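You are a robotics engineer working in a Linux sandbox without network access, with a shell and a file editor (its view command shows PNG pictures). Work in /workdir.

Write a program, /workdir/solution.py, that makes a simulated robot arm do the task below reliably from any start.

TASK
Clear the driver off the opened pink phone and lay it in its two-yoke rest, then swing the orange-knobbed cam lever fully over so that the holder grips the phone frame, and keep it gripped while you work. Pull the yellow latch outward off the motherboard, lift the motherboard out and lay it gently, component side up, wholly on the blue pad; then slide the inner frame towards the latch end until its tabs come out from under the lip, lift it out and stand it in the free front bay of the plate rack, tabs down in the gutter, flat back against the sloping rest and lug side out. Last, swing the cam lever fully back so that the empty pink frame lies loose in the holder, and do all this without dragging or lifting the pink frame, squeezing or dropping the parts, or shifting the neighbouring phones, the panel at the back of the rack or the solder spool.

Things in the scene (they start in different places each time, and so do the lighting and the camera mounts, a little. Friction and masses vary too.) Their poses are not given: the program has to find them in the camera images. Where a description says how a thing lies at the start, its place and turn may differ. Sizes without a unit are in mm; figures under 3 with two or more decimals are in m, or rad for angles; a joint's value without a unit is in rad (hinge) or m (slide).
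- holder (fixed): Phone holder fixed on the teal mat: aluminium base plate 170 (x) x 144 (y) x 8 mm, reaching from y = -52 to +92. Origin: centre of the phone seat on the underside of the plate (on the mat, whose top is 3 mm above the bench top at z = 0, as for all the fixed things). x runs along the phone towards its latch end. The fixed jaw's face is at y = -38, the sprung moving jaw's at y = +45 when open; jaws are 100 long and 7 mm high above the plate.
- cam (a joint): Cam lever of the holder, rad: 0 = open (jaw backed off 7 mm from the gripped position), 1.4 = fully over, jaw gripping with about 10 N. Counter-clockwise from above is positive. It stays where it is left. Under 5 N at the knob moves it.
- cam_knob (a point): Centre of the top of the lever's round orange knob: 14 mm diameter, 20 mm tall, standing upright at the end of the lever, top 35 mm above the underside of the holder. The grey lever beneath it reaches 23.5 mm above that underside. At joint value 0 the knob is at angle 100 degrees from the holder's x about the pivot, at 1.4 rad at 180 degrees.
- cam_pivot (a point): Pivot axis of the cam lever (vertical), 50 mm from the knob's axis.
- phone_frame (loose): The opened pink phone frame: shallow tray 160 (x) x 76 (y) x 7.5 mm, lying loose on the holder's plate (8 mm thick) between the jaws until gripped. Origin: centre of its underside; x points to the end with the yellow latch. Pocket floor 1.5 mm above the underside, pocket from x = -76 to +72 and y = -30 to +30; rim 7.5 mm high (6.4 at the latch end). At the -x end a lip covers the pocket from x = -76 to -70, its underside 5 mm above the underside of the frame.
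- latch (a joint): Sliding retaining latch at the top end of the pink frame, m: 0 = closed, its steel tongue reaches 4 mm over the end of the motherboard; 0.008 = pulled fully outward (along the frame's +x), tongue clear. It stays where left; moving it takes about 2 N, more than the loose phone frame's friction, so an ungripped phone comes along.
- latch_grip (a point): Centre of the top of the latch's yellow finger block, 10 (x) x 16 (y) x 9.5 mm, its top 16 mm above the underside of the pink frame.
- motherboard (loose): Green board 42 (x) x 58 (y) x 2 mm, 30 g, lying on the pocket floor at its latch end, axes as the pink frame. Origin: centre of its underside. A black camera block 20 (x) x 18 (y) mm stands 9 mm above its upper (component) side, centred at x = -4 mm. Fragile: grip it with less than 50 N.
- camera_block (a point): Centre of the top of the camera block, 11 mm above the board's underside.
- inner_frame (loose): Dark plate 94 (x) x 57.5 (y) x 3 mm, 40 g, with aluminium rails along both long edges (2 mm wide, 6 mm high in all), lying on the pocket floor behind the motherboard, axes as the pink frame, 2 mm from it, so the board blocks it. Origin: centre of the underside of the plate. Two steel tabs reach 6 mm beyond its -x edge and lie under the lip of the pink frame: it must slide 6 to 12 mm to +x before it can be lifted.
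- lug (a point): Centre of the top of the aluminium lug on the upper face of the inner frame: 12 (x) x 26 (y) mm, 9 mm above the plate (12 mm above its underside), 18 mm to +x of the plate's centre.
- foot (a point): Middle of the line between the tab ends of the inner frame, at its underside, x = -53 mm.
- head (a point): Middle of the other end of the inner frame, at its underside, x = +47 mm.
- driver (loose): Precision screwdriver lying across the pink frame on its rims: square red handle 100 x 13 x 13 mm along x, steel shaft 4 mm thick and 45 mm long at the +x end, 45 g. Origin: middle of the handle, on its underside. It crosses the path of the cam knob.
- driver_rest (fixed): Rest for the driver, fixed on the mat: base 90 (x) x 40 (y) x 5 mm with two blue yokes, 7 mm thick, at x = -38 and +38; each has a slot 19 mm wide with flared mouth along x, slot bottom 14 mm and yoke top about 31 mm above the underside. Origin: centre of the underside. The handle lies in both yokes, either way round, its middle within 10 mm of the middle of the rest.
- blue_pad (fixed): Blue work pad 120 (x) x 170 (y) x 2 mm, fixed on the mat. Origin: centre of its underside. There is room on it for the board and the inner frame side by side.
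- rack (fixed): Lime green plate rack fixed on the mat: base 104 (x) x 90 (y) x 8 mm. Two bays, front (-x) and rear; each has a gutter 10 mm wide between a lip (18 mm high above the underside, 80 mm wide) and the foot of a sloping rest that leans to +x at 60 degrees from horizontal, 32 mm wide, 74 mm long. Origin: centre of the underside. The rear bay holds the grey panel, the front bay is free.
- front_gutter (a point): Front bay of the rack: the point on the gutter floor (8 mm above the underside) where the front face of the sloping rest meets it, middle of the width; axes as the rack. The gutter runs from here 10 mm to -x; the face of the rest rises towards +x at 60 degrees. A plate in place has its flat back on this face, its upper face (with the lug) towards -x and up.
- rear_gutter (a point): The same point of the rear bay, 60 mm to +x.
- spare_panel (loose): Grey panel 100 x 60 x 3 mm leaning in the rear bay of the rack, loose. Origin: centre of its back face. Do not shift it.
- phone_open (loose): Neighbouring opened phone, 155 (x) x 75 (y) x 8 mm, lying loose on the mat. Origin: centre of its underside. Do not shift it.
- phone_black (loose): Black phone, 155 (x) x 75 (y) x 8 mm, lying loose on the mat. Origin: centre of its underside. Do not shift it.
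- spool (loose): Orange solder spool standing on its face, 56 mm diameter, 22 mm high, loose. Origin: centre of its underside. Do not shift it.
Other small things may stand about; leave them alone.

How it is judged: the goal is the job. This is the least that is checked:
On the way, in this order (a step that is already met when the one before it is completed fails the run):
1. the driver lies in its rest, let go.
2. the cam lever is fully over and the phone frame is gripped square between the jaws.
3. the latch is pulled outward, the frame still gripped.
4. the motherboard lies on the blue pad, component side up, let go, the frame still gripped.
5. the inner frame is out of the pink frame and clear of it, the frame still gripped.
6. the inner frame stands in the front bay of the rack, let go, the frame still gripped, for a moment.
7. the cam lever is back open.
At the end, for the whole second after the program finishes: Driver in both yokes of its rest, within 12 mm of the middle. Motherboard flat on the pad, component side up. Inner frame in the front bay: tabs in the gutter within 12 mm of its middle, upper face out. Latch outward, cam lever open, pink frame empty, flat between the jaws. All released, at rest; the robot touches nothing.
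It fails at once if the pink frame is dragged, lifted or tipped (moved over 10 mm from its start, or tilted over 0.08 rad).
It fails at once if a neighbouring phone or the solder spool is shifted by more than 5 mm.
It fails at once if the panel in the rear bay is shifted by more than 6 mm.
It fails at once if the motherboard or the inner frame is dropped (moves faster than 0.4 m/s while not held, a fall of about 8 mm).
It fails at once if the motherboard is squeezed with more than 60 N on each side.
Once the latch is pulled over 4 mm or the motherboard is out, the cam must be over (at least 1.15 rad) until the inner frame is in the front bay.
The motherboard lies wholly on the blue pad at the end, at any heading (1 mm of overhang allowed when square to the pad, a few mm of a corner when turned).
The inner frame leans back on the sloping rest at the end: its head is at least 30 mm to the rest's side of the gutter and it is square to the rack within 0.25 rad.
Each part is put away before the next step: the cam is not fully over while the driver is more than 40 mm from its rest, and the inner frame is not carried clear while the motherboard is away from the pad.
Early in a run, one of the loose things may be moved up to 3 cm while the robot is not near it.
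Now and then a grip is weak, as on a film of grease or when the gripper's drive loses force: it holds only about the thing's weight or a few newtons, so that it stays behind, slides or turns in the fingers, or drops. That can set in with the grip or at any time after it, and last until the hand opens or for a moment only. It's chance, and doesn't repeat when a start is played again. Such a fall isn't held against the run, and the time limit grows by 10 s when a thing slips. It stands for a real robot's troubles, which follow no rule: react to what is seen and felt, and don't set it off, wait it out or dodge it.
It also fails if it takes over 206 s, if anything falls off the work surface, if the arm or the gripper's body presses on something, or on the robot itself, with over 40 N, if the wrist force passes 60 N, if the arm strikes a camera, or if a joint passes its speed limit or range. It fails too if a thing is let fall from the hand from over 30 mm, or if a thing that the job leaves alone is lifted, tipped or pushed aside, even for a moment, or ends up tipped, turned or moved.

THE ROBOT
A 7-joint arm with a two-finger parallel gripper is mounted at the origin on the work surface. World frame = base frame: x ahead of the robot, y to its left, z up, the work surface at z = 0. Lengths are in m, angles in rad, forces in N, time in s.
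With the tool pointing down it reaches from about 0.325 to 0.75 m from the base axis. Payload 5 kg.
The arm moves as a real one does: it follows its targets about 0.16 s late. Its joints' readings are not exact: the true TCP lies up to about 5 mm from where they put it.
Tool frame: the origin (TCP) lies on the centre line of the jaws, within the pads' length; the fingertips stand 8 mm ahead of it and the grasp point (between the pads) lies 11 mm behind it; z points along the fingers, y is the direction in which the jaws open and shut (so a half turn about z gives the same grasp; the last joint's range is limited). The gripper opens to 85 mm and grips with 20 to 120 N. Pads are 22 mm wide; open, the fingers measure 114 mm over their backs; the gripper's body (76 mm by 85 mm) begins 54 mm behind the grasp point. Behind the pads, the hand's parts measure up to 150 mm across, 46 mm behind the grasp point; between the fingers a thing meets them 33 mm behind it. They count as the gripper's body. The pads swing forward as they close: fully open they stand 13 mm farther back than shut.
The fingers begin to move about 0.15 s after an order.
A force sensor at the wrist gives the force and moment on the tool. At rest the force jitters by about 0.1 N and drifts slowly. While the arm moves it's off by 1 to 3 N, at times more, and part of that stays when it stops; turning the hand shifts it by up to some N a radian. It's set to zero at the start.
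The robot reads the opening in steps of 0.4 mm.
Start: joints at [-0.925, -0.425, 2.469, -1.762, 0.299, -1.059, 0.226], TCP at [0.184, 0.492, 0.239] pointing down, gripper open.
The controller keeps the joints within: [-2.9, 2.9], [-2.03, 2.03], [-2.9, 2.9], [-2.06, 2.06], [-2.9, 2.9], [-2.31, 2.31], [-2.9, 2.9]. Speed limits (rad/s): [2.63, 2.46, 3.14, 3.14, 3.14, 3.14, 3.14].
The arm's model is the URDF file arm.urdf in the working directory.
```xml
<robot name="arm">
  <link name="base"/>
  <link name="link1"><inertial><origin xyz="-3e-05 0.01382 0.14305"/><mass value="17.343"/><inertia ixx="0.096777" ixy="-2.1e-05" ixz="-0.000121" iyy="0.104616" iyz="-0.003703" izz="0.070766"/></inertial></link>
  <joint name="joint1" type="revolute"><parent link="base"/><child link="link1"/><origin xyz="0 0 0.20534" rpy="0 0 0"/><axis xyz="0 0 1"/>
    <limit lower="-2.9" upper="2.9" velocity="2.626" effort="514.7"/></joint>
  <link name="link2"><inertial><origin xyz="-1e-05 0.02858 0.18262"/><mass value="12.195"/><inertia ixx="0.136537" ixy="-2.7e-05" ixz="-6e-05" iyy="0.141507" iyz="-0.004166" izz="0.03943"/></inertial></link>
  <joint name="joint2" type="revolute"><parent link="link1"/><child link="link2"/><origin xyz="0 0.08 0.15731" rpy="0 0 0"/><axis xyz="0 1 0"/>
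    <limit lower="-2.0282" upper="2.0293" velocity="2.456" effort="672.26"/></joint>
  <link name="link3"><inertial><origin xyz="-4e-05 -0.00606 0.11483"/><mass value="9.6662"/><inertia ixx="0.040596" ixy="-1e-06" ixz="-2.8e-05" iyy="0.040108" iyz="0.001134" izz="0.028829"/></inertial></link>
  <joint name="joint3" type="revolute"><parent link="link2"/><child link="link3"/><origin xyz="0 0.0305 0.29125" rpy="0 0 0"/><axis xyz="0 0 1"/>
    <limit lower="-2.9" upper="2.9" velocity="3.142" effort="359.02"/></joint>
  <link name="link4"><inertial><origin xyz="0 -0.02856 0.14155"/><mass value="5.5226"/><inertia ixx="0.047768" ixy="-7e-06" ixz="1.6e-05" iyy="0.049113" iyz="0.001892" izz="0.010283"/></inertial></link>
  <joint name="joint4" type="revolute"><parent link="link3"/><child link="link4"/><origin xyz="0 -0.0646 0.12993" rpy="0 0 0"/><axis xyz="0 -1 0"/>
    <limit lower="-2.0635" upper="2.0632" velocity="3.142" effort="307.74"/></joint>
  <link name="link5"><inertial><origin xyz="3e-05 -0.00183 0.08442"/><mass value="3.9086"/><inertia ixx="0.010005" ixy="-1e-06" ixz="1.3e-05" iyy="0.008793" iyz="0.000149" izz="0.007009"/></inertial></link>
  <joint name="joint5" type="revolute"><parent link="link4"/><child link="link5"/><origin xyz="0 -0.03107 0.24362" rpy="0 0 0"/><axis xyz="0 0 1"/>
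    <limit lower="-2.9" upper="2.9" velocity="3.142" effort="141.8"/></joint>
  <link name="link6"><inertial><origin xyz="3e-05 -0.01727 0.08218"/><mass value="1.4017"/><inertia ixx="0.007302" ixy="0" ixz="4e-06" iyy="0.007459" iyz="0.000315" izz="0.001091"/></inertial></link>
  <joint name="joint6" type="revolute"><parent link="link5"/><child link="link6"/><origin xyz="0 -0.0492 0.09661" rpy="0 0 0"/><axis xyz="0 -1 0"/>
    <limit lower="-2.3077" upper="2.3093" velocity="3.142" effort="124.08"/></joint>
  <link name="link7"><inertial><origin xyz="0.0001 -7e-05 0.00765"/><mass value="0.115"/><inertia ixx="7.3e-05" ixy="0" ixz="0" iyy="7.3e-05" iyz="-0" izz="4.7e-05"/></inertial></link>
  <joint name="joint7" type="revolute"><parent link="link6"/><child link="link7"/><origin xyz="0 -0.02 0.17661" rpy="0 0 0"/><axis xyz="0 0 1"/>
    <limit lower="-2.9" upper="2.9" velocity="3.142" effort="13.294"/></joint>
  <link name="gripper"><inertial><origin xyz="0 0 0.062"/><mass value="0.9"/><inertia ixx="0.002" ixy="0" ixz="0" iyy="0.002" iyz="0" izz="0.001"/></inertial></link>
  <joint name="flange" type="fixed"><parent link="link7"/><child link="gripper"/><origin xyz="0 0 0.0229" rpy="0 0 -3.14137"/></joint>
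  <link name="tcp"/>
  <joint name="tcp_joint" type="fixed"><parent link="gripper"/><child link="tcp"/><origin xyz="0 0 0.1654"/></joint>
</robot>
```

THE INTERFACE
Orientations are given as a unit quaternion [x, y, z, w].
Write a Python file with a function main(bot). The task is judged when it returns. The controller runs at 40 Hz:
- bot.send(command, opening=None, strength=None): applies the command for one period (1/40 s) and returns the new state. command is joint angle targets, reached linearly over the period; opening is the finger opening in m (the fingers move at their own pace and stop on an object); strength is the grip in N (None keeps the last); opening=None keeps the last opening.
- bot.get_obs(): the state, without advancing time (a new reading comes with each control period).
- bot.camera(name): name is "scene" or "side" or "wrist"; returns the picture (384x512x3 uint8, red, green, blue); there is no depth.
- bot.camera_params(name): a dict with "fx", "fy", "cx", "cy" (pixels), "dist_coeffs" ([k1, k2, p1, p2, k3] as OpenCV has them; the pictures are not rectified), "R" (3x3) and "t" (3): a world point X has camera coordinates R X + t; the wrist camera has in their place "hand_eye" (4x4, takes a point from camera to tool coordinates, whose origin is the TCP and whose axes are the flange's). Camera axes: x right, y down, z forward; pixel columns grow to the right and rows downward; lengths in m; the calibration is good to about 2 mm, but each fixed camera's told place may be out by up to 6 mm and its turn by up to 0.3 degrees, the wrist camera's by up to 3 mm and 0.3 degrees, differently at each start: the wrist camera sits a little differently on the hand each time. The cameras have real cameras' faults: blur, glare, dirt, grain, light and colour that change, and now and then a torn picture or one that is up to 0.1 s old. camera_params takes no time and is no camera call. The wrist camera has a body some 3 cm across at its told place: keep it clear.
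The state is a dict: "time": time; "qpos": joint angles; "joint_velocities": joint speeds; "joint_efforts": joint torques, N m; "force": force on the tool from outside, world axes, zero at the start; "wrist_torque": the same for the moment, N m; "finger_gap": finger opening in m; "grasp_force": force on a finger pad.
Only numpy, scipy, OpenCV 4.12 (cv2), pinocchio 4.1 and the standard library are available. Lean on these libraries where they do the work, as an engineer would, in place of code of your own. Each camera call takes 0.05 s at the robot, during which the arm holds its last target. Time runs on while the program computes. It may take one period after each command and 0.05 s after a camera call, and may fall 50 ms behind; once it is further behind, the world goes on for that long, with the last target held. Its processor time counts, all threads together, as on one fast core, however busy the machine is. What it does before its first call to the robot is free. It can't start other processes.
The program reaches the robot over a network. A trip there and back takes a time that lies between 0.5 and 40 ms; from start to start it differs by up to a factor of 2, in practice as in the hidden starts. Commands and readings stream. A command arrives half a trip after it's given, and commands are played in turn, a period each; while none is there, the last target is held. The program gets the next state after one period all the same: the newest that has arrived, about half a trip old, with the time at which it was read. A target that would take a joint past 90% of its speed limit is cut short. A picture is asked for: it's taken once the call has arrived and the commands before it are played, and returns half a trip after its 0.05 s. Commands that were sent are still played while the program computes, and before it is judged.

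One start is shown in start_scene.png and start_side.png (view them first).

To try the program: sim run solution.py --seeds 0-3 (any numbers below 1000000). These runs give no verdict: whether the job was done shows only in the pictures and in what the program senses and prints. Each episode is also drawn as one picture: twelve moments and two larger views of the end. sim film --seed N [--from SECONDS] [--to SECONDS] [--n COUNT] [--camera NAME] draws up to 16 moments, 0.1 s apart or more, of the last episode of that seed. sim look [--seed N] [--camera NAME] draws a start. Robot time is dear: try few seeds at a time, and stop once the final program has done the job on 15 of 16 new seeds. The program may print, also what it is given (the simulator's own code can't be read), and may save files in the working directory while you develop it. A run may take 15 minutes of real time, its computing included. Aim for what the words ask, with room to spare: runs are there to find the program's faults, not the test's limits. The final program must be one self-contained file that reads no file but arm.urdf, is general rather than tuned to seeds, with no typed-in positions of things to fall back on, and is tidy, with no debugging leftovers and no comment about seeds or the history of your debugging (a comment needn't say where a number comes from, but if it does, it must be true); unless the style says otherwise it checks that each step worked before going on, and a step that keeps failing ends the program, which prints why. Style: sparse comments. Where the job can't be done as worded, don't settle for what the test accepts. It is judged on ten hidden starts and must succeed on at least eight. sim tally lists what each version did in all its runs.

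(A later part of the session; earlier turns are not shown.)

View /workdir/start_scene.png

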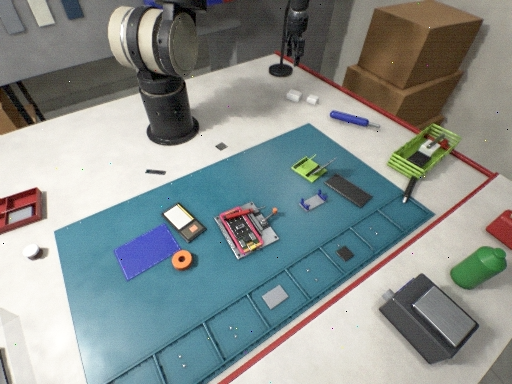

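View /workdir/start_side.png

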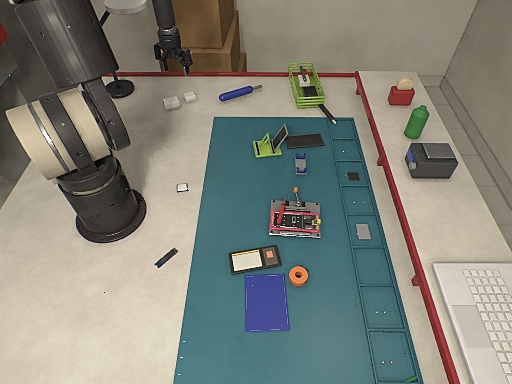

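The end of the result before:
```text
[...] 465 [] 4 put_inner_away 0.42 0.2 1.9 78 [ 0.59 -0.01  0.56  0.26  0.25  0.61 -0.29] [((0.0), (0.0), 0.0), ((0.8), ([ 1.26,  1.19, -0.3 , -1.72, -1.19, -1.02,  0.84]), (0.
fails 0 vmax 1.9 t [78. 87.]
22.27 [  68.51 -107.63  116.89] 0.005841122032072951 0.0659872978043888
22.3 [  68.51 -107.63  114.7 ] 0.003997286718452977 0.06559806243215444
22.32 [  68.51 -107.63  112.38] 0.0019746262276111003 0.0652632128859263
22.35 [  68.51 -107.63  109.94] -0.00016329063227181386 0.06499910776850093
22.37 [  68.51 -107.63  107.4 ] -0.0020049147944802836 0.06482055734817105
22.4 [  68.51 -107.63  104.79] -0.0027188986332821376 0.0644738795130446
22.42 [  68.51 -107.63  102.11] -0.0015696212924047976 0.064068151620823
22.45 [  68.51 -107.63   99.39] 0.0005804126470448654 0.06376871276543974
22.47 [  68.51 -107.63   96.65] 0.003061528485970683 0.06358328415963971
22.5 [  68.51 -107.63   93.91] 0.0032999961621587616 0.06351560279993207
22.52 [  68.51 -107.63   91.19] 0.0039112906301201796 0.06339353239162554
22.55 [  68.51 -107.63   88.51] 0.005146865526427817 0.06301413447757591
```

```bash
cd /workdir && cat dev/c_job.py
```

```bash
cd /workdir && cat dev/a_arm.py; cat dev/dry.py; sim tally | tail -30
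```

```text


# ---------------------------------------------------------------- the job

TRAVEL_HEIGHT = 0.066
FREE_HEIGHT = (20, 20, 2, 1e-5, 1e-5, 0.3)
RackPlan = namedtuple("RackPlan", "grip route")

# top: the top of what is gripped; play: how the part can move between the pads, as a slack for the pose fit.
Part = namedtuple("Part", "name model points top width strength play")
THE_DRIVER = Part("driver", DRIVER, DRIVER_POINTS, shift(-3, 0, 13), 13 * MM, 45, (3, 0.5, 1, 1e-3, 0.04, 0.01))
THE_BOARD = Part("motherboard", BOARD, BOARD_POINTS, shift(-4, 0, 11), 19 * MM, 26, (2, 2, 1.5, 0.05, 0.05, 0.02))
THE_INNER = Part("inner frame", INNER, INNER_POINTS, shift(18, 0, 12), 11 * MM, 30, (0.5, 2, 2, 0.08, 0.03, 0.02))


def lug_grip(lean, side):
    """Hand pose in the inner frame's axes: jaws across the lug's 12 mm, leaning towards +y."""
    tips = shift(18, -10 * np.sin(lean), 4.4 + 11 * abs(np.sin(lean)))
    return tips @ turn(x=-lean) @ turn(z=side * np.pi / 2) @ shift(z=8.2) @ DOWN


class Job:
    def __init__(self, bot):
        self.kin = Kinematics()
        self.bot, self.arm = bot, Arm(bot, self.kin)
        self.lens = dict(bot.camera_params("wrist"))
        self.hand_eye = np.array(self.lens["hand_eye"])
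        self.holder = self.phone = self.rest = self.pad = self.rack = self.spool = None
        self.part = self.grip = self.picked_at = self.held_edges = None
        self.lay_at, self.left_at, self.strayed = {}, {}, set()
        self.way_back = None
        self.latch_shut = 0.0
        self.rack_points = RACK_POINTS

    @property
    def cargo(self):
        return apply(inv(self.grip), self.part.points) if self.arm.held_width and self.part else None

    def say(self, text):
        print(f"{self.arm.state['time']:6.1f} s  {text}")

    # ------------------------------------------------------------ moving about

    def clearance(self, T, gap=None, cargo=None):
        """Distance from the hand and its cargo to the rack and what stands in it."""
        points = apply(self.rack, self.rack_points)
        if gap is None:
            gap = max(self.arm.gap, self.arm.opening) if cargo is None else 0.024
        room = hand_clearance(T, gap, points)
        return room if cargo is None else min(room, cdist(apply(T, cargo), points).min() - 6 * MM)

    def is_clear(self, T, spare=0.0, cargo=None):
        """Whether the hand and its cargo at T are clear of the rack and above all else on the mat."""
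        cargo = self.cargo if cargo is None else cargo
        lowest = T[2, 3] - 14 * MM if cargo is None else apply(T, cargo)[:, 2].min()
        return lowest > 43 * MM + spare and self.clearance(T, cargo=cargo) > 12 * MM + spare

    def clear_above(self, T, cargo=None):
        while not self.is_clear(T, 4 * MM, cargo):
            T = shift(z=5) @ T
        return T

    def travel(self, T):
        """Go to T, or as little above it as is clear, climbing over the rack if need be."""
        arm, kin = self.arm, self.kin
        now, T = self.clear_above(arm.pose), self.clear_above(T)
        qa = qb = None
        for z in np.arange(0.0, 0.2, 0.012) + min(now[2, 3], T[2, 3]):
            higher_a = kin.follow(arm.q, at_height(now, max(z, now[2, 3])), 3)
            higher_b = kin.posture(at_height(T, max(z, T[2, 3])))
            qa, qb = qa if higher_a is None else higher_a, qb if higher_b is None else higher_b
            if qa is None or qb is None:
                break
            if all(self.is_clear(kin.forward(q)) for q in np.linspace(qa, qb, 31)):
                arm.line(kin.forward(qa), 0.5)
                arm.swing(qb, gentle=self.cargo is not None)
                arm.line(T)
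                return
        raise Setback("there is no way to get there")

    def spread(self, opening):
        """Set the fingers, rising first if their knuckles would swing out into the rack's panel."""
        T = self.arm.pose
        while opening > self.arm.gap + 2 * MM and self.clearance(T, opening) < 17 * MM:
            T = shift(z=10) @ T
        self.arm.line(T, 0.6)
        self.arm.opening = opening

    def facing(self, T):
        """T or its half turn about its z, whichever suits the last joint better."""
        return min((T, T @ turn(z=np.pi)),
                   key=lambda P: abs(last_joint(P) - self.arm.q[6]) + 10 * (abs(last_joint(P)) > 2.6))

    def approach(self, T):
        """Go to where the hand can run down its own axis to T."""
        above = T @ shift(z=-max(20, (TRAVEL_HEIGHT - T[2, 3]) / MM / -T[2, 2]))
        self.travel(above)
        if T[2, 2] > -0.999:
            self.arm.line(above)

    def descend(self, T):
        self.arm.line(T, 0.2)
        self.arm.settle()

    def reach_down(self, T, opening):
        if self.clearance(T, opening) <= 0:
            raise Setback("the rack is in the way")
        self.spread(opening)
        self.approach(T)
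        if abs(self.arm.gap - opening) > 3 * MM:
            self.arm.fingers_still()
        self.descend(T)

    def withdraw(self):
        """Back out along the hand's axis to travelling height."""
        T = self.arm.pose
        self.arm.line(T @ shift(z=-np.clip((TRAVEL_HEIGHT - T[2, 3]) / MM / max(-T[2, 2], 0.4), 0, 70)), 0.5)

    def arched(self, route):
        """The route to the rack, raised in the middle so that the hand clears a frame standing in the bay."""
        best, most = route, -np.inf
        for rise in (0, 25, 45, 70, 100):
            arch = rise * np.sin(np.pi * np.linspace(0, 1, len(route)) ** 2.5)
            raised = [self.kin.inverse(shift(z=z) @ self.kin.forward(q), q) for q, z in zip(route, arch)]
            if any(q is None for q in raised):
                break
            room = min(self.clearance(self.kin.forward(q)) for q in raised[:-1])
            if room > most + MM:
                best, most = np.array(raised), room
        return best

    def back_out(self):
        """Return to a downward hand at travelling height from wherever the arm is."""
        arm = self.arm
        if self.way_back is None:
            self.withdraw()
            return
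        route, self.way_back = self.way_back, None
        if separation(arm.pose, self.kin.forward(route[-1]))[1] < 0.15:
            self.stand_off()
            route = self.arched(route)
        else:
            here = np.linalg.norm(route - arm.q, axis=1).argmin()
            route = route[min(here, len(route) // 2):here + 1]
        arm.swing(*route[::-1], gentle=self.part is not None)
        self.withdraw()

    # ------------------------------------------------------------ looking

    def picture(self, name):
        return np.sort([self.bot.camera(name) for _ in range(3)], axis=0)[1]

    def fixed_view(self, name):
        params = self.bot.camera_params(name)
        T = np.eye(4)
        T[:3, :3], T[:3, 3] = params["R"], params["t"]
        return View(self.picture(name), params, inv(T))

    def view(self):
        self.arm.settle(3 * MM)
        return View(self.picture("wrist"), self.lens, self.arm.measured @ self.hand_eye,
                    clear_of_hand(self.lens, self.hand_eye, self.arm.gap))

    def look_at(self, T, heading, height, ahead=35):
        """A view from above, with T `ahead` mm to the camera's side of the fingers, as far as the arm reaches."""
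        hand = level([T[0, 3], T[1, 3], height], heading)
        joint = last_joint(hand)
        hand = hand @ turn(z=joint - np.clip(joint, -2.6, 2.6)) @ shift(-ahead) @ DOWN
        radius = np.hypot(*hand[:2, 3])
        hand[:2, 3] *= np.clip(radius, 0.38, 0.73 - 0.2 * height) / radius
        self.travel(hand)
        return self.view()

    def find(self, name, model, guess, span, turn_span, heading, height=0.07, need=0.6, ahead=35, **options):
        """Locate a thing from above, from other sides too if glare or dirt spoils the view."""
        best = (guess, 0.0)
        for swivel, rise, back in ((0, 0, 0), (0.7, 0.02, 20), (-0.6, 0.04, -10)):
            view = self.look_at(guess, heading + swivel, height + rise, ahead + back)
            best = max(best, view.locate(model, guess, span, turn_span, **options), key=lambda f: f[1])
            if best[1] >= need:
                break
        if best[1] < 0.75 * need:
            raise Setback(f"the {name} is not where it should be")
        return best[0]

    def look_around(self):
        arm = self.arm
        views = [self.fixed_view("scene"), self.fixed_view("side")]
        for y in (0.25, -0.25):
            arm.swing(self.kin.posture(level([0.52, y, 0.27], 0) @ DOWN))
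            views.append(self.view())
        places = survey(views)
        self.holder, self.rest, self.spool = places["holder"], places["rest"], places["spool"]
        found = {}
        for name, model in (("rack", RACK), ("pad", PAD)):
            best = (None, 0.0)
            for view in [views[2 if places[name][1, 3] > 0 else 3], views[1], views[0]]:
                best = max(best, view.locate(model, places[name], 36, np.pi, 2.0), key=lambda f: f[1])
                if best[1] > 0.6:
                    break
            if best[1] < 0.45:
                raise Setback(f"the {name} cannot be made out")
            found[name] = best[0]
        self.rack, self.pad = found["rack"], found["pad"]

    def calibrate(self):
        """Find the holder and where the camera sits on the hand: views at three headings and a touch."""
        arm = self.arm
        self.spread(0.085)
        phone = self.find("pink frame", FULL_PHONE, self.holder @ shift(z=8), 50, np.pi, 0, 0.18, ahead=0, cell=2.0)
        holder, seen = phone @ shift(0, -3.5, -8), []

        def record(view):
            P, support = view.locate(FULL_PHONE, phone, 12, 0, slack=(20, 20, 4, 0.005, 0.005, 0.3))
            H, _ = view.locate(HOLDER, P @ shift(0, -3.5, -8), 34, 0.08, 1.5, slack=FREE_HEIGHT)
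            if support > 0.45:
                seen.append((view, view.camera @ inv(self.hand_eye),
                             view.find_edges(HOLDER, H, 2), view.find_edges(FULL_PHONE, P, 2)))
            return level(H[:3, 3], heading_of(H))

        record(self.view())
        for heading in (-1.5, 0.0, 1.5):
            holder = record(self.look_at(phone @ shift(y=10), heading_of(phone) + heading, 0.11, ahead=0))
        if len(seen) < 3:
            raise Setback("the holder cannot be made out")

        self.reach_down(self.facing(at_height(holder, MAT_TOP) @ shift(62, 68, 25) @ turn(z=np.pi / 2) @ DOWN), 0.012)
        if arm.touch(-UP, 18, speed=4.0) is None:
            raise Setback("the holder's plate cannot be felt")
        holder[2, 3] = arm.pose[2, 3] - tip_reach(arm.gap) - 8 * MM
        phone[2, 3] = holder[2, 3] + 8 * MM
        self.withdraw()

        slack = np.array([4, 4, 4, 0.006, 0.006, 0.006, 20, 20, 1e-3, 0.005, 0.005, 0.1, 20, 20, 0.1, 0.005])
        relative = inv(holder) @ phone

        def unpack(x):
            x = x * slack
            H = holder @ nudge(x[6:12])
            lens = dict(self.lens, fx=self.lens["fx"] * (1 + x[15]), fy=self.lens["fy"] * (1 + x[15]))
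            return nudge(x[:6]) @ self.hand_eye, lens, H, H @ relative @ shift(x[12], x[13]) @ turn(z=x[14])

        def misfit(x):
            hand_eye, lens, H, P = unpack(x)
            parts = []
            for view, hand, holder_edges, phone_edges in seen:
                view.camera, view.params = hand @ hand_eye, lens
                parts += [view.misfit(holder_edges, H), view.misfit(phone_edges, P)]
            return np.concatenate(parts)

        self.hand_eye, self.lens, self.holder, self.phone = unpack(robust_fit(misfit, np.zeros(len(slack))))

    def find_rest(self):
        self.rest = self.find("driver rest", REST, self.rest, 30, np.pi / 2, 0, ahead=55, cell=1.5, slack=FREE_HEIGHT)

    def find_rack(self):
        self.rack = self.find("rack", RACK, self.rack, 15, 0.1, heading_of(self.rack), 0.13, ahead=25,
                              slack=FREE_HEIGHT)

    def find_again(self, part):
        """Find a part that has slipped or been set down: it may lie at any height, turn or tilt."""
        slack = (20, 20, 10, 1e-3 if part is THE_DRIVER else 0.15, 0.15, 0.3)
        accept = self.off_the_rims if part is THE_DRIVER else lambda pose: True
        left, lay = self.left_at[part.name], self.lay_at.get(part.name)
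        heading, inward = heading_of(self.arm.pose), np.sign(self.arm.q[6])
        self.spread(0.07)
        if lay is not None and separation(left, lay)[0] < 20 * MM:
            view = self.look_at(lay, heading, 0.08)
            T, support = view.locate(part.model, lay, 12, 0.05)
            distance, angle = separation(T, refine([view], part.model, T, slack))
            if support > 0.75 and distance < 3 * MM and angle < 0.05:
                return T
        for swivel, height, span, cell in ((0, 0.11, 55, 1.2), (0.9, 0.17, 100, 1.4), (1.8, 0.22, 140, 1.6)):
            facing = heading + inward * swivel
            view = self.look_at(left, facing, height, ahead=15)
            T, support = max((view.locate(part.model, level([*left[:2, 3], z], 0), span, np.pi, cell, accept,
                                          slack=slack) for z in (0.004, 0.02)), key=lambda f: f[1])
            if support < 0.45:
                continue
            views = [view, self.look_at(T, facing + 0.8 * inward, 0.08, 10), self.look_at(T, facing, 0.08, 50)]
            T, support = fit_tilted(views, part.model, T, part.top, slack)
            if support > (0.72 if part is THE_INNER else 0.6):
                self.strayed.add(part.name)
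                return T
        raise Failure(f"the {part.name} cannot be found right side up")

    # ------------------------------------------------------------ holding parts

    def finger_room(self, T, part):
        """Room, up to a comfortable 4 mm, between the open fingers at T and what sticks up from the mat."""
        things = [apply(self.rest, YOKE_POINTS), apply(self.holder @ CAM_PIVOT, lattice((-6, 6), (-6, 6), (23,))),
                  apply(self.spool, lattice((-22, 0, 22), (-22, 0, 22), (22,))),
                  apply(self.phone, lattice((80, 90), (-8, 8), (16,))),
                  apply(self.phone @ INNER_IN_PHONE, lattice((12, 24), (-13, 0, 13), (12,))),
                  apply(self.knob_pose(0 if part is THE_DRIVER else CAM_OVER), lattice((-6, 6), (-6, 6), (35,))),
                  apply(self.rack, RACK_POINTS)]
        return min(4 * MM, hand_clearance(T, part.width + 11 * MM, np.vstack(things)))

    def take(self, part, pose, grip):
        arm = self.arm
        self.lay_at[part.name] = pose
        if part.name in self.strayed:
            self.reach_down(pose @ grip @ shift(z=-14), part.width + 11 * MM)
            if arm.touch(arm.pose[:3, 2], 14, speed=6.0) is not None:
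                arm.line(arm.pose @ shift(z=-1))
        else:
            self.reach_down(pose @ grip, part.width + 11 * MM)
        self.hold(part, inv(pose) @ arm.pose)

    def hold(self, part, grip):
        self.part, self.grip, self.picked_at = part, grip, self.arm.pose
< truncated lines 312-479 >
...@ shift(z=8) @ DOWN

        def room(stance):
            return min(self.clearance(hand(a, stance) @ shift(z=z), 0.024)
                       for a in np.linspace(-0.07, CAM_OVER + 0.07, 8) for z in (0, -30))

        stance = max((turn(z=skew) @ turn(y=lean) for lean in (0, 0.25, 0.45) for skew in (0, 0.3, -0.3, 0.6, -0.6)),
                     key=lambda T: min(room(T), 10 * MM))
        self.reach_down(hand(start, stance), 0.024)
        arm.strength = 20.0
        arm.release(0.015)
        near = goal - sense * 0.06
        if sense * (near - start) > 0:
            for s in ease(0.6 + 1.5 * abs(near - start)):
                arm.step(hand(start + s * (near - start), stance))
                if np.linalg.norm(arm.force_rise()) > 15:
                    raise Setback("the cam lever is blocked")
        else:
            near = start
        arm.feel(lambda s: hand(near + sense * s / 50, stance), 50 * abs(goal - near) + 3.5, speed=5.0)
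        arm.release(0.024)
        self.withdraw()
        angle = self.cam_angle()
        self.say(f"cam at {angle:.2f} rad")
        if sense * (goal - angle) > 0.04:
            raise Setback("the cam lever is short of its stop")

    def clamp(self):
        self.swing_cam(CAM_OVER)
        self.spread(0.085)
        self.phone = self.find("pink frame", FULL_PHONE, self.phone, 35, 0.05, heading_of(self.holder), 0.09, ahead=5)
        T = inv(self.holder) @ self.phone
        if abs(T[1, 3]) > 2.5 * MM or abs(heading_of(T)) > 0.03:
            raise Setback("the pink frame is not square between the jaws")

    def find_latch(self):
        """The finger block's pose, and how many mm it is out."""
        latch = self.find("latch", LATCH, self.phone @ shift(LATCH_SHUT + 4), 6, 0, heading_of(self.phone),
                          ahead=50, slack=(10, 2, 0.01, 1e-5, 1e-5, 1e-3))
        return latch, (inv(self.phone) @ latch)[0, 3] / MM - LATCH_SHUT

    def pull_latch(self):
        arm = self.arm
        self.spread(0.028)
        latch, before = self.find_latch()
        self.latch_shut = min(self.latch_shut, before)
        self.reach_down(latch @ shift(z=18.2) @ DOWN, 0.028)
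        arm.grip(15.5 * MM)
        outward = self.phone[:3, 0]
        if before > 6 or arm.touch(outward, 7 - max(before, 0), speed=6.0, threshold=6.0) is None:
            arm.touch(outward, 2.8, speed=1.5)
        arm.release(0.028)
        self.withdraw()
        after = self.find_latch()[1]
        self.say(f"latch pulled from {before:.1f} to {after:.1f} mm")
        if after - self.latch_shut < 7.2:
            raise Setback("it is not fully out")

    # ------------------------------------------------------------ motherboard

    def pad_spot(self, y):
        """A place on the pad, y mm from its middle and away from the holder."""
        return self.pad @ shift(0, -y * np.sign(apply(inv(self.pad), self.holder[:3, 3])[1]), 2)

    def board_is_away(self, board):
        x, y, z = np.abs(apply(inv(self.pad) @ board, BOARD_POINTS)).max(0) / MM
        if x < 55 and y < 80 and z < 9:
            self.say(f"motherboard on the pad, {min(60 - x, 85 - y):.0f} mm inside its edge")
            return True
        return False

    def put_board_away(self):
        arm = self.arm
        side = turn(z=np.pi / 2 * np.sign(self.pad[1, 3]))
        if THE_BOARD.name in self.left_at:
            board = self.find_again(THE_BOARD)
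            if self.board_is_away(board):
                return
        else:
            guess = self.phone @ BOARD_IN_PHONE
            board = self.find("motherboard", BOARD, guess, 8, 0.1, heading_of(guess @ side), ahead=40)
        hands = [self.facing(board @ shift(-4, 0, 12.5) @ way @ DOWN) for way in (side, np.eye(4))]
        self.take(THE_BOARD, board, inv(board) @ max(hands, key=lambda T: self.finger_room(T, THE_BOARD)))
        self.lift()
        spot = at_height(self.pad_spot(30), self.holder[2, 3] + 2 * MM)
        if self.facing(spot @ self.grip)[:3, 0] @ (spot @ self.grip)[:3, 0] < 0:
            spot = spot @ turn(z=np.pi)
        self.approach(spot @ self.grip)
        margin = 14 if self.check_grip() else 5
        self.descend(shift(z=margin) @ spot @ self.grip)
        arm.touch(-UP, margin + 5, speed=2.0, threshold=2.5)
        board = self.let_go()
        self.withdraw()
        if not self.board_is_away(self.find("motherboard", BOARD, board, 10, 0.1, heading_of(arm.pose))):
            raise Setback("it is not wholly on the pad")

    # ------------------------------------------------------------ inner frame

    def route_to_rack(self, start, grip):
        """Postures that carry the inner frame low and flat to the rack, tipping it up on arrival."""
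        kin = self.kin
        seat = self.rack @ INNER_IN_RACK
        end, cargo = seat @ shift(30, 0, 25) @ grip, apply(inv(grip), INNER_POINTS)
        flat = self.rack @ grip
        swivel = last_joint(start) - last_joint(flat)
        for rise, detour in product((0, 25, 50, 80, 120), (0, 30, 60)):
            bulge = self.rack[:3, :3] @ [-detour * MM, 0, rise * MM]
            path = []
            for s in np.linspace(0, 1, 31)[1:]:
                P = blend(start, turn(z=-swivel) @ flat, s) @ blend(np.eye(4), inv(flat) @ end, s ** 3)
                P = turn(z=s * swivel) @ P
                P[:3, 3] = blend(start, end, s * (2 - s))[:3, 3] + bulge * np.sin(np.pi * s * (2 - s))
                if self.clearance(P, 0.024, cargo) < 14 * MM:
                    break
                path.append(P)
            else:
                break
        else:
            return None
        route = [kin.posture(start)]
        for i, P in enumerate(path):
            route.append(None if route[-1] is None else kin.inverse(P, route[-1], relax=i // 4))
        if route[-1] is None:
            return None
        seated = kin.follow(route[-1], seat @ shift(-6, 0, -5) @ grip, 4)
        if seated is None or kin.follow(seated, seat @ shift(z=38) @ grip, 3) is None:
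            return None
        return np.array(route)

    def plan_rack(self, inner):
        """Choose how to hold the lug: a rack close to the robot can only be reached with the hand leaning."""
        outward = np.sign(self.rack[1, 3])
        best, least = None, np.inf
        for lean in (0, 0.2, 0.4, 0.6, 0.8, -0.3):
            for side in (-1, 1):
                grip = lug_grip(outward * lean, side)
                hand = inner @ grip
                poses = (hand, hand @ shift(z=-50), self.clear_above(hand, apply(inv(grip), INNER_POINTS)))
                if abs(lean) > least or hand[2, 2] > -0.66:
                    continue
                if any(self.clearance(T, 0.024) < 10 * MM or abs(last_joint(T)) > 2.8
                       or not self.kin.in_easy_reach(T) for T in poses):
                    continue
                route = self.route_to_rack(poses[2], grip)
                if route is None:
                    continue
                margin = (Q_LIMIT - np.abs(route)).min()
                cost = (abs(lean) + 0.1 * np.abs(np.diff(route, axis=0)).max(1).sum()
                        + 0.8 * abs(route[-1, 2]) + 8 * max(0, 0.12 - margin))
                if cost < least:
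                    best, least = RackPlan(grip, route), cost
        return best

    def free_inner(self, inner):
        """Pick the inner frame up any way that fits and lay it on the pad."""
        def room(grip):
            poses = [inner @ grip, inner @ grip @ shift(z=-30), inner @ grip @ shift(z=-60), shift(z=40) @ inner @ grip]
            if poses[0][2, 2] > -0.66 or not all(map(self.kin.in_easy_reach, poses)):
                return 0.0
            return min(10 * MM, *(self.clearance(T, 0.022) for T in poses))

        grip = max((lug_grip(lean, side) for lean in (0, 0.3, -0.3, 0.6, -0.6) for side in (-1, 1)), key=room)
        if room(grip) <= 0:
            raise Failure("the hand cannot get at the inner frame")
        self.take(THE_INNER, inner, grip)
        self.lift()
        self.arm.line(self.clear_above(self.arm.pose))
        raise Setback("it must be gripped afresh on the pad")

    def stand_off(self):
        """Draw the hand straight back from the sloping rest."""
        seat = self.rack @ INNER_IN_RACK
        short = 45 - apply(inv(seat), self.arm.pose[:3, 3])[2] / MM
        if short > 2:
            self.arm.line(shift(*(short * seat[:3, 2])) @ self.arm.pose)

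    def lower_into_bay(self):
        """Feel for the sloping rest, then slide down it until the tabs meet the gutter floor."""
        arm = self.arm
        seat = self.rack @ INNER_IN_RACK
        along, out = seat[:3, 0], seat[:3, 2]
        arm.line(seat @ shift(20, 0, 6) @ self.grip)
        arm.line(seat @ shift(8, 0, 5) @ self.grip, 0.1)
        if arm.grip_is_weak or arm.touch(-out, 10, threshold=2.5) is None:
            arm.line(seat @ shift(8, 0, 1.5) @ self.grip)
        else:
            arm.line(shift(*(0.7 * out)) @ arm.pose)
        arm.touch(-along, 14, threshold=2.5)

    def inner_in_bay(self, guess):
        """Where the wrist camera sees the inner frame near the front bay, if it does."""
        arm, seat = self.arm, self.rack @ INNER_IN_RACK
        self.stand_off()
        start = arm.pose
        for step in ((0, 0, 0), (10, 35, 10), (10, -35, 10), (40, 0, 10)):
            hand = shift(*(seat[:3, :3] @ step)) @ start
            if self.kin.follow(arm.q, hand, 4) is None:
                continue
            arm.line(hand)
            view = self.view()
            inner, support = max((view.locate(INNER, T, 20, 0.3, slack=(10, 10, 4, 0.08, 0.1, 0.2),
                                              reaches=(8, 5, 3, 2)) for T in (guess, seat)), key=lambda f: f[1])
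            if support > 0.6:
                return inner
        return None

    def inner_is_away(self, inner):
        T = inv(self.rack @ FRONT_BAY) @ inner @ shift(-53)
        up, aside, out = T[:3, 3] / MM
        angle = separation(T, np.eye(4))[1]
        if abs(up) < 7 and abs(aside) < 9 and abs(out) < 10 and angle < 0.17:
            self.say(f"inner frame in the front bay, {abs(aside):.1f} mm from the middle, {angle:.2f} rad off square")
            return True
        return False

    def take_inner(self):
        """Grip the lug, slide the tabs out from under the lip if they are there, and lift."""
        arm = self.arm
        if THE_INNER.name in self.left_at:
            inner = self.find_again(THE_INNER)
            plan = self.plan_rack(inner) or self.free_inner(inner)
        else:
            self.spread(0.06)
            guess = self.phone @ INNER_IN_PHONE
            plan = self.plan_rack(guess)
            if plan is None:
                raise Failure("the arm cannot take the inner frame to the front bay")
            inner = self.find("inner frame", INNER, guess, 14, 0.05, heading_of(guess @ plan.grip), ahead=40)
        self.take(THE_INNER, inner @ shift(0.5), plan.grip)
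        in_phone = inv(self.phone) @ inner
        slide = INNER_FREE - in_phone[0, 3] / MM
        if np.less(separation(in_phone, INNER_IN_PHONE), (12 * MM, 0.06)).all() and slide > 0:
            arm.line(shift(*(slide * self.phone[:3, 0])) @ arm.pose, 0.03)
            self.picked_at = arm.pose
            self.require_firm_grip()
        self.lift()
        return plan

    def carry_to_rack(self, route):
        arm = self.arm
        arm.line(at_height(arm.pose, self.kin.forward(route[0])[2, 3]))
        self.way_back = route
        try:
            arm.swing(*route[2:], gentle=True)
        except Setback:
            # Lost over the bay, it may be leaning there, which is best seen from the end of the route.
            if separation(arm.pose, self.kin.forward(route[-1]))[1] > 0.3:
                raise
            self.let_go()
            arm.swing(route[-1])
        # The joints' errors differ in this posture, so the rack is measured again from it.
        rack, support = self.view().locate(RACK, self.rack, 10, 0, slack=(4, 4, 2, 1e-5, 1e-5, 0.01))
        if support > 0.4 and separation(rack, self.rack)[0] < 9 * MM:
            self.rack = rack

    def put_inner_away(self):
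        arm = self.arm
        plan = self.take_inner()
        self.carry_to_rack(plan.route)
        for _ in range(3):
            try:
                if self.part:
                    self.check_grip()
                    self.lower_into_bay()
            except Setback:
                if arm.held_width:
                    raise
            inner = self.inner_in_bay(self.let_go() if self.part else self.left_at[THE_INNER.name])
            if inner is None:
                break
            if self.inner_is_away(inner):
                self.rack_points = FULL_RACK_POINTS
                self.back_out()
                return
            self.say("inner frame: it stands askew in the bay")
            arm.line(inner @ shift(z=14) @ plan.grip)
            arm.touch(-inner[:3, 2], 13, speed=6.0)
            self.hold(THE_INNER, inv(inner) @ arm.pose)
            arm.line(shift(z=20) @ arm.pose, 0.15)
            arm.line(self.kin.forward(plan.route[-1]))
        raise Setback("it is not in the front bay")

    def unclamp(self):
        self.swing_cam(0.0)

    # ------------------------------------------------------------ sequence

    def recover(self):
        """Empty the hand and bring it clear, ready for another try."""
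        for _ in range(3):
            try:
                if self.part and self.arm.held_width:
                    self.set_down()
                if self.part:
                    self.let_go()
                else:
                    self.arm.release(min(0.085, max(self.arm.gap + 6 * MM, 0.024)))
                if self.rack is not None:
                    self.back_out()
                return
            except Setback as setback:
                self.say(f"recovering: {setback}")
        raise Failure("the hand cannot be brought clear")

    def attempt(self, name, step, tries=5):
        for _ in range(tries):
            try:
                return step()
            except Setback as setback:
                self.say(f"{name}: {setback}")
                self.recover()
        raise Failure(f"{name} failed {tries} times")

    def run(self):
        self.attempt("looking around", self.look_around)
        self.attempt("calibrating", self.calibrate)
        self.attempt("finding the rest", self.find_rest)
        self.attempt("driver", self.put_driver_away)
        self.attempt("clamping", self.clamp)
        self.attempt("latch", self.pull_latch)
        self.attempt("motherboard", self.put_board_away)
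        self.attempt("finding the rack", self.find_rack)
        self.attempt("inner frame", self.put_inner_away)
        self.attempt("unclamping", self.unclamp)


def main(bot):
    job = Job(bot)
    try:
        job.run()
        job.say("done")
    except Failure as failure:
        job.say(f"giving up: {failure}")
```

```text
"""Phone teardown: driver, cam, latch, motherboard, inner frame, cam.

Things are found by fitting edge models to wrist-camera pictures and set down by touch.
Poses are 4x4 matrices in m; dimensions and short travels are written in mm.
"""
from collections import deque, namedtuple
from itertools import product

import cv2
import numpy as np
import pinocchio as pin
from scipy.interpolate import PchipInterpolator
from scipy.optimize import least_squares
from scipy.spatial.distance import cdist

cv2.setNumThreads(1)

MM = 1e-3
DT = 1 / 40
MAT_TOP = 3 * MM
UP = np.array([0.0, 0.0, 1.0])
Q_LIMIT = np.array([2.9, 2.03, 2.9, 2.06, 2.9, 2.31, 2.9])
LOWEST_JOINT = 0.17
Q_READY = np.array([0.0, 0.3, 0.0, -1.6, 0.0, -1.24, 0.0])


class Failure(Exception):
    """The job cannot go on."""


class Setback(Exception):
    """This try at a step went wrong; the step may be tried again."""


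# ---------------------------------------------------------------- geometry

def shift(x=0.0, y=0.0, z=0.0):
    """Translation, given in mm."""
    T = np.eye(4)
    T[:3, 3] = np.array([x, y, z]) * MM
    return T


def turn(x=0.0, y=0.0, z=0.0):
    T = np.eye(4)
    T[:3, :3] = pin.exp3(np.array([x, y, z], float))
    return T


DOWN = turn(x=np.pi)


def level(position, heading):
    T = turn(z=heading)
    T[:3, 3] = position
    return T


def heading_of(T):
    return np.arctan2(T[1, 0], T[0, 0])


def wrap(angle, period=2 * np.pi):
    return (angle + period / 2) % period - period / 2


def at_height(T, z):
    T = T.copy()
    T[2, 3] = z
    return T


def upright(T):
    return level(T[:3, 3], heading_of(T)) @ DOWN


def inv(T):
    return np.linalg.inv(T)


def apply(T, points):
    return np.asarray(points, float) @ T[:3, :3].T + T[:3, 3]


def blend(A, B, s):
    T = np.eye(4)
    T[:3, :3] = A[:3, :3] @ pin.exp3(s * pin.log3(A[:3, :3].T @ B[:3, :3]))
    T[:3, 3] = A[:3, 3] + s * (B[:3, 3] - A[:3, 3])
    return T


def separation(A, B):
    return (np.linalg.norm(A[:3, 3] - B[:3, 3]),
            np.linalg.norm(pin.log3(A[:3, :3].T @ B[:3, :3])))


def ease(duration):
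    s = np.linspace(0, 1, max(2, int(np.ceil(duration / DT))) + 1)[1:]
    return s ** 3 * (10 - 15 * s + 6 * s ** 2)


# ---------------------------------------------------------------- arm

class Kinematics:
    def __init__(self):
        self.model = pin.buildModelFromUrdf("arm.urdf")
        self.data = self.model.createData()
        self.tcp = self.model.getFrameId("tcp")

    def forward(self, q):
        pin.framesForwardKinematics(self.model, self.data, q)
        return self.data.oMf[self.tcp].homogeneous.copy()

    def inverse(self, T, q, relax=0):
        """Solve from q; `relax` iterations also ease the posture away from the limits."""
        q = q.copy()
        for i in range(relax + 25):
            C = self.forward(q)
            error = np.r_[T[:3, 3] - C[:3, 3], pin.log3(T[:3, :3] @ C[:3, :3].T)]
            if i >= relax and np.abs(error).max() < 1e-6:
                break
            J = pin.computeFrameJacobian(self.model, self.data, q, self.tcp, pin.LOCAL_WORLD_ALIGNED)
            freedom = np.clip((Q_LIMIT - np.abs(q) - 0.02) / 0.1, 1e-2, 1.0) ** 2 if i >= relax else np.ones(7)
            Jw = J.T * freedom[:, None]
            J_inv = Jw @ np.linalg.inv(J @ Jw + 1e-7 * np.eye(6))
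            step = J_inv @ error
            if i < relax:
                pull = np.sign(q) * np.maximum(np.abs(q) - Q_LIMIT + 0.2, 0)
                pull[2] += 0.04 * q[2]
                step -= 1.5 * (pull - J_inv @ (J @ pull))
            q += step * min(1.0, 0.2 / (np.abs(step).max() + 1e-12))
        lowest = min(self.data.oMi[joint].translation[2] for joint in range(3, 7))
        if np.abs(error).max() > 2e-4 or (np.abs(q) > Q_LIMIT - 0.012).any() or lowest < LOWEST_JOINT:
            return None
        return q

    def follow(self, q, T, steps=8):
        """Joints at the end of a straight move from q to T, or None if it cannot be made."""
        start = self.forward(q)
        for s in np.linspace(0, 1, steps + 1)[1:]:
            q = self.inverse(blend(start, T, s), q)
            if q is None:
                break
        return q

    def posture(self, T):
        """Joints for a hand pointing about downward, elbow up, from which it can also reach the bench."""
        q = Q_READY.copy()
        q[0] = np.arctan2(T[1, 3], T[0, 3])
        q[6] = last_joint(T)
        q = self.inverse(at_height(upright(T), 0.015), q, relax=30)
        return None if q is None else self.follow(q, T, 4)

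    def in_easy_reach(self, T):
        q = self.posture(T)
        return q is not None and q[3] < -0.4


def last_joint(T):
    """Roughly the last joint's angle with the hand pointing down at T."""
    return wrap(np.arctan2(T[1, 3], T[0, 3]) + 0.1 - heading_of(T))


def tip_reach(gap):
    """How far the fingertips stand ahead of the TCP at this opening."""
    return (np.sqrt(57.15 ** 2 - (gap / MM / 2 - 5.7) ** 2) - 48.9) * MM


def hand_clearance(T, gap, points):
    """Rough distance from the hand at T, with its camera, to the nearest of the points."""
    x, y, z = apply(inv(T), points).T / MM
    g = gap / MM / 2
    half_x = np.interp(-z, [28, 36], [12, 20])
    half_y = np.interp(-z, [-8, 10, 28, 40, 76, 105, 125], [g + 8, g + 15, g + 17, g + 33, 63 + g / 3, 63 + g / 3, 44])
    fingers = np.linalg.norm(np.maximum([np.abs(x) - half_x, np.abs(y) - half_y, z - 8], 0), axis=0)
    body = np.linalg.norm(np.maximum([np.hypot(x, y) - 46, z + 62], 0), axis=0)
    camera = np.linalg.norm([x - 77, y - 8, z + 135], axis=0) - 28
    return min(fingers.min(), body.min(), camera.min()) * MM


class Arm:
    def __init__(self, bot, kin):
        self.bot, self.kin = bot, kin
        self.state = bot.get_obs()
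        self.q = np.array(self.state["qpos"])
        self.opening, self.strength = 0.085, 20.0
        self.held_width = None
        self.forces = deque([np.array(self.state["force"])] * 20, maxlen=20)
        self.free_force = self.force()

    @property
    def pose(self):
        return self.kin.forward(self.q)

    @property
    def measured(self):
        return self.kin.forward(np.array(self.state["qpos"]))

    @property
    def gap(self):
        return self.state["finger_gap"]

    @property
    def grip_is_weak(self):
        return self.state["grasp_force"] < 0.6 * self.strength

    def force(self):
        return np.mean(list(self.forces)[-2:], axis=0)

    def force_rise(self):
        """Force gained in the last third of a second, which leaves out the sensor's drift."""
        return self.force() - np.mean(list(self.forces)[:12], axis=0)

    def send(self, q):
        self.q = q
        self.state = self.bot.send(q, self.opening, self.strength)
        self.forces.append(np.array(self.state["force"]))
        if self.held_width and self.gap < self.held_width - 4 * MM:
            self.held_width, self.opening = None, self.held_width + 10 * MM
            raise Setback("it slipped out of the fingers")

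    def step(self, T):
        """Send the hand to a pose close by, in more than one period if the joints need it."""
        start, q = self.q, self.kin.inverse(T, self.q)
        if q is None or np.abs(q - start).max() > 0.15:
            raise Setback("the arm cannot follow the path")
        periods = int(np.abs(q - start).max() / (1.6 * DT)) + 1
        for i in range(periods):
            self.send(start + (q - start) * (i + 1) / periods)

    def wait(self, duration):
        for _ in range(round(duration / DT)):
            self.send(self.q)

    def settle(self, tolerance=0.6 * MM):
        """Wait until the hand stands still near its target."""
        goal, recent = self.pose, deque(maxlen=5)
        for _ in range(50):
            self.send(self.q)
            recent.append(self.measured)
            drift, error = (np.dot(separation(recent[-1], T), (1, 0.1)) for T in (recent[0], goal))
            if len(recent) == 5 and drift < 0.25 * MM and error < tolerance:
                break

    def swing(self, *knots, gentle=False):
        """One smooth move in the joints through the given postures."""
        knots = np.array([self.q, *knots])
        angles = np.abs(np.diff(knots, axis=0)).max(1)
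        distances = np.linalg.norm(np.diff([self.kin.forward(q)[:3, 3] for q in knots], axis=0), axis=1)
        progress = np.r_[0, np.cumsum(np.hypot(angles, 3 * distances) + 1e-6)]
        path = PchipInterpolator(progress / progress[-1], knots)
        rate, acceleration = (0.7, 0.45) if gentle else (1.0, 1.1)
        turning = np.abs(path(np.linspace(0, 1, 100), 1)).max() / rate
        for s in ease(max(0.3, turning, np.sqrt(turning), np.sqrt(5.8 * distances.sum() / acceleration))):
            self.send(path(s))
        self.free_force = self.force()

    def line(self, T, acceleration=0.3):
        """Straight move, slow enough not to overshoot; backs off if it runs into something."""
        start = self.pose
        distance, angle = separation(start, T)
        if distance + angle < 1e-4:
            return
        trail = deque([self.q], maxlen=12)
        for s in ease(max(0.2, np.sqrt(5.8 * distance / acceleration), 1.5 * np.sqrt(angle), angle / 0.8)):
            self.step(blend(start, T, s))
            trail.append(self.q)
            against = start[:3, 3] - T[:3, 3]
            if min(self.force_rise() @ against, (self.force() - self.free_force) @ against) > 14 * distance:
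                for q in list(trail)[-3::-3] + [trail[0]]:
                    self.send(q)
                raise Setback("the hand ran into something")

    def feel(self, path, length, speed=3.0, threshold=3.0):
        """Creep along path(mm travelled) until something resists; returns where, or None."""
        self.settle(1.5 * MM)
        start_force, s, last_alarm = self.force(), 0.0, -np.inf
        while s < length + 0.2 * speed:
            s += speed * DT
            here = path(min(s, length))
            self.step(here)
            ahead = (path(min(s, length) + 1)[:3, 3] - here[:3, 3]) / MM
            rise, total = -self.force_rise() @ ahead, (start_force - self.force()) @ ahead
            if rise < threshold and total < threshold + 5:
                continue
            late = (here[:3, 3] - self.measured[:3, 3]) @ ahead / MM
            s = min(s, length) - late
            trigger, peak = self.force(), 0.0
            for back in [1.2] * 4 + [0.3] * 10:
                self.step(shift(*(-(late + back) * ahead)) @ here)
                peak = max(peak, (trigger - self.force()) @ ahead)
            self.forces.extend([self.force()] * 20)
            # The arm runs late, so a real contact goes on building up; sensor noise does not.
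            if peak > 1.5 or total >= threshold + 5 or abs(s - last_alarm) < 0.7:
                return s
            last_alarm = s
        return None

    def touch(self, direction, length, speed=3.0, threshold=3.0):
        start = self.pose
        return self.feel(lambda s: shift(*(direction * s)) @ start, length, speed, threshold)

    def fingers_still(self):
        self.wait(0.25)
        gaps = deque(maxlen=5)
        for _ in range(80):
            self.send(self.q)
            gaps.append(self.gap)
            if len(gaps) == 5 and np.ptp(gaps) < 0.5 * MM:
                break

    def grip(self, width):
        """Close lightly, rising a hair because the pads swing forward as they bite."""
        self.opening, self.strength = 0.0, 20.0
        self.step(self.pose @ shift(z=-0.3))
        self.fingers_still()
        if abs(self.gap - width) > 3 * MM:
            raise Setback(f"the fingers closed to {self.gap / MM:.0f} mm instead of {width / MM:.0f} mm")
        self.held_width = width

    def release(self, opening):
        self.held_width, self.opening = None, opening
        self.fingers_still()
import sys,time,os;os.environ['OMP_NUM_THREADS']=os.environ['OPENBLAS_NUM_THREADS']='1';sys.path.insert(0,'.')
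from solution import *
import solution as S, traceback
np.set_printoptions(precision=2,suppress=True,linewidth=190)
class Bot:
    def __init__(s): s.q=np.array([-0.925,-0.425,2.469,-1.762,0.299,-1.059,0.226]);s.t=0;s.gap=.085;s.log=[];s.w=0;s.job=None
    def get_obs(s): return dict(time=s.t,qpos=s.q,force=np.zeros(3),finger_gap=s.gap,grasp_force=30)
    def send(s,q,o,st):
        s.log.append((q,np.abs(q-s.q).max()/DT,s.gap,s.job.cargo,s.job.way_back is not None,s.step,s.job.rack_points));s.q=q;s.t+=DT;s.gap=o if o else s.w;return s.get_obs()
    def camera_params(s,n): return dict(hand_eye=np.eye(4))
def rect(T,x0,x1,y0,y1): return apply(T,np.array([(x0,y0,0),(x1,y0,0),(x1,y1,0),(x0,y1,0)])*MM)[:,:2].astype(np.float32)*1000
def layout(r):
    U=r.uniform
    while 1:
        sg=r.choice([-1,1])
        H=level([U(.46,.63),U(-.11,.14),.003],U(-.26,.26));K=level([U(.38,.58),sg*U(.19,.44),.003],U(-.26,.26))
        P=level([U(.37,.58),-sg*U(.19,.43),.003],U(-.26,.26));R=level([U(.52,.65),r.choice([-1,1])*U(.17,.38),.003],1.57+U(-.26,.26))
        rs=[rect(H,-90,95,-57,140),rect(K,-57,85,-50,50),rect(P,-62,62,-87,87),rect(R,-50,50,-22,22)]
        if np.hypot(*R[:2,3])<.72 and all(cv2.intersectConvexConvex(rs[i],rs[j])[0]<=0 for i in range(4) for j in range(i)): return H,K,P,R
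def one(seed):
    r=np.random.default_rng(seed);H,K,P,R=layout(r);b=Bot();j=Job(b);b.job=j;a=j.arm;msg=[];info=[];b.step='start'
    j.holder,j.rack,j.pad,j.rest,j.phone,j.spool=H,K,P,R,H@shift(z=8),level([.6,-R[1,3],0],0)
    j.say=lambda t:None
    class V:
        def locate(s,m,T,*x,**k): return T,1
    j.view=lambda:V();j.check_grip=lambda *a:False;j.cross_edges=lambda v:0;st=dict(cam=0,l=0)
    def find(name,m,g,span,ts,heading,height=.07,need=0,ahead=35,**k):
        j.look_at(g,heading,height,ahead)
        if name=='cam knob': return j.knob_pose(st['cam'])
        if name=='latch': st['l']+=1;return j.phone@shift(80+8*(st['l']>1))
        if name=='driver' and span>30: return j.phone@shift(-45,15,7.5)@turn(z=1.57+r.uniform(-.2,.2))
        return g
    j.find=find
    def feel(path,length,speed=3,threshold=3):
        if 'clamp' in b.step: st['cam']=1.4-st['cam']
        for s in np.arange(0,length*.55,.2): a.step(path(s))
        return s
    a.feel=feel;g0=a.grip
    def grip(w): b.w=w;g0(w)
    a.grip=grip
    for n in('plan_rack','plan_driver'):
        def f(x,g=getattr(j,n),n=n):
            t=time.process_time();p=g(x);t=round(time.process_time()-t,1)
            info.append((np.arccos(-p.grip[2,2]).round(1),p.route[-1],round(max(j.kin.forward(q)[2,3] for q in p.route),2),np.abs(np.diff(p.route,axis=0)).max().round(2),t) if n=='plan_rack' else (np.arccos(-p[0][2,2]).round(2),p[1][2,1].round(2),t));return p
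        setattr(j,n,f)
    try:
        a.swing(j.kin.posture(level([.52,-.25,.27],0)@DOWN));b.step='cal'
        for h in(-1.5,0,1.5): j.look_at(j.phone@shift(y=10),heading_of(H)+h,.11,0)
        j.reach_down(j.facing(H@shift(62,68,25)@turn(z=np.pi/2)@DOWN),.012);j.withdraw()
        for n in['find_rest','put_driver_away','clamp','pull_latch','put_board_away','find_rack','put_inner_away','unclamp']:
            b.step=n;getattr(j,n)()
    except (Setback,Failure) as e: msg.append(f'{b.step}: {e} '+' '.join(f.name for f in traceback.extract_tb(e.__traceback__)[2:]))
    c=(1,'');sc=1;kin=j.kin;lo=1
    for q,v,gap,cargo,rk,stp,j.rack_points in b.log[::3]:
        T=kin.forward(q);c=min(c,(j.clearance(T,gap,None if rk else cargo)+(.004 if rk and j.rack_points is RACK_POINTS else 1 if rk and separation(T,K@INNER_IN_RACK@shift(18,0,12))[0]<.02 else 0),stp))
        o=[kin.data.oMi[i].translation for i in range(1,8)];hand=np.array([T[:3,3]-d*T[:3,2] for d in(0,.1,.2,.3,.365)]+[o[4]])
        sh=o[1]+kin.data.oMi[2].rotation[:,1]*.05
        sc=min(sc,cdist(hand,[(0,0,.05),(0,0,.15),(0,0,.25),(0,0,.36),sh]).min());lo=min(lo,o[3][2],o[4][2],o[5][2],o[2][2])
    return seed,msg,round(c[0]*1e3),c[1],round(sc,2),round(lo,2),round(max(l[1] for l in b.log),1),round(b.t),np.r_[H[:2,3],K[:2,3],heading_of(K),R[:2,3]],info
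if __name__=='__main__':
    from multiprocessing import Pool
    res=Pool(4).map(one,range(int(sys.argv[1])))
    for x in res:
        if x[1] or x[2]<6 or x[4]<.25 or x[5]<.2 or x[0]<12: print(*[str(y).replace('np.float64','').replace('array','') for y in x])
    print('fails',sum(bool(x[1]) for x in res),'vmax',max(x[6] for x in res),'t',np.percentile([x[7] for x in res],[50,100]))
versions 1-3: 7 runs
version 4, dev/run.py: 1 runs, on seeds 0; peak wrist force 19 N, highest fall 0 mm, largest shift of a thing to be left alone 0 mm
version 5, dev/run.py: 1 runs, on seeds 0; peak wrist force 27 N, highest fall 0 mm, largest shift of a thing to be left alone 0 mm
version 6, dev/run.py: 1 runs, on seeds 0; peak wrist force 15 N, highest fall 0 mm, largest shift of a thing to be left alone 5 mm
version 7, dev/run.py: 1 runs, on seeds 0; peak wrist force 17 N, highest fall 0 mm, largest shift of a thing to be left alone 0 mm
version 8, dev/run.py: 1 runs, on seeds 0; peak wrist force 23 N, highest fall 0 mm, largest shift of a thing to be left alone 5 mm
version 9, dev/run.py: 4 runs, on seeds 7,44,54-55; peak wrist force 20 N, highest fall 1 mm, largest shift of a thing to be left alone 5 mm
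version 10, dev/run.py: 4 runs, on seeds 15,45,50,55; peak wrist force 21 N, highest fall 0 mm, largest shift of a thing to be left alone 4 mm
version 11, dev/run.py: 6 runs, on seeds 55,100-104; peak wrist force 20 N, highest fall 0 mm, largest shift of a thing to be left alone 5 mm
version 12, dev/run.py: 5 runs, on seeds 105-109; peak wrist force 21 N, highest fall 56 mm, largest shift of a thing to be left alone 7 mm
version 13, dev/run.py: 2 runs, on seeds 106-107; peak wrist force 18 N, highest fall 32 mm, largest shift of a thing to be left alone 3 mm
version 14, dev/run.py: 3 runs, on seeds 107,110-111; peak wrist force 20 N, highest fall 58 mm, largest shift of a thing to be left alone 5 mm
version 15, solution.py: 6 runs, on seeds 200-205; peak wrist force 19 N, highest fall 0 mm, largest shift of a thing to be left alone 5 mm
The program as it stands hasn't run.
```

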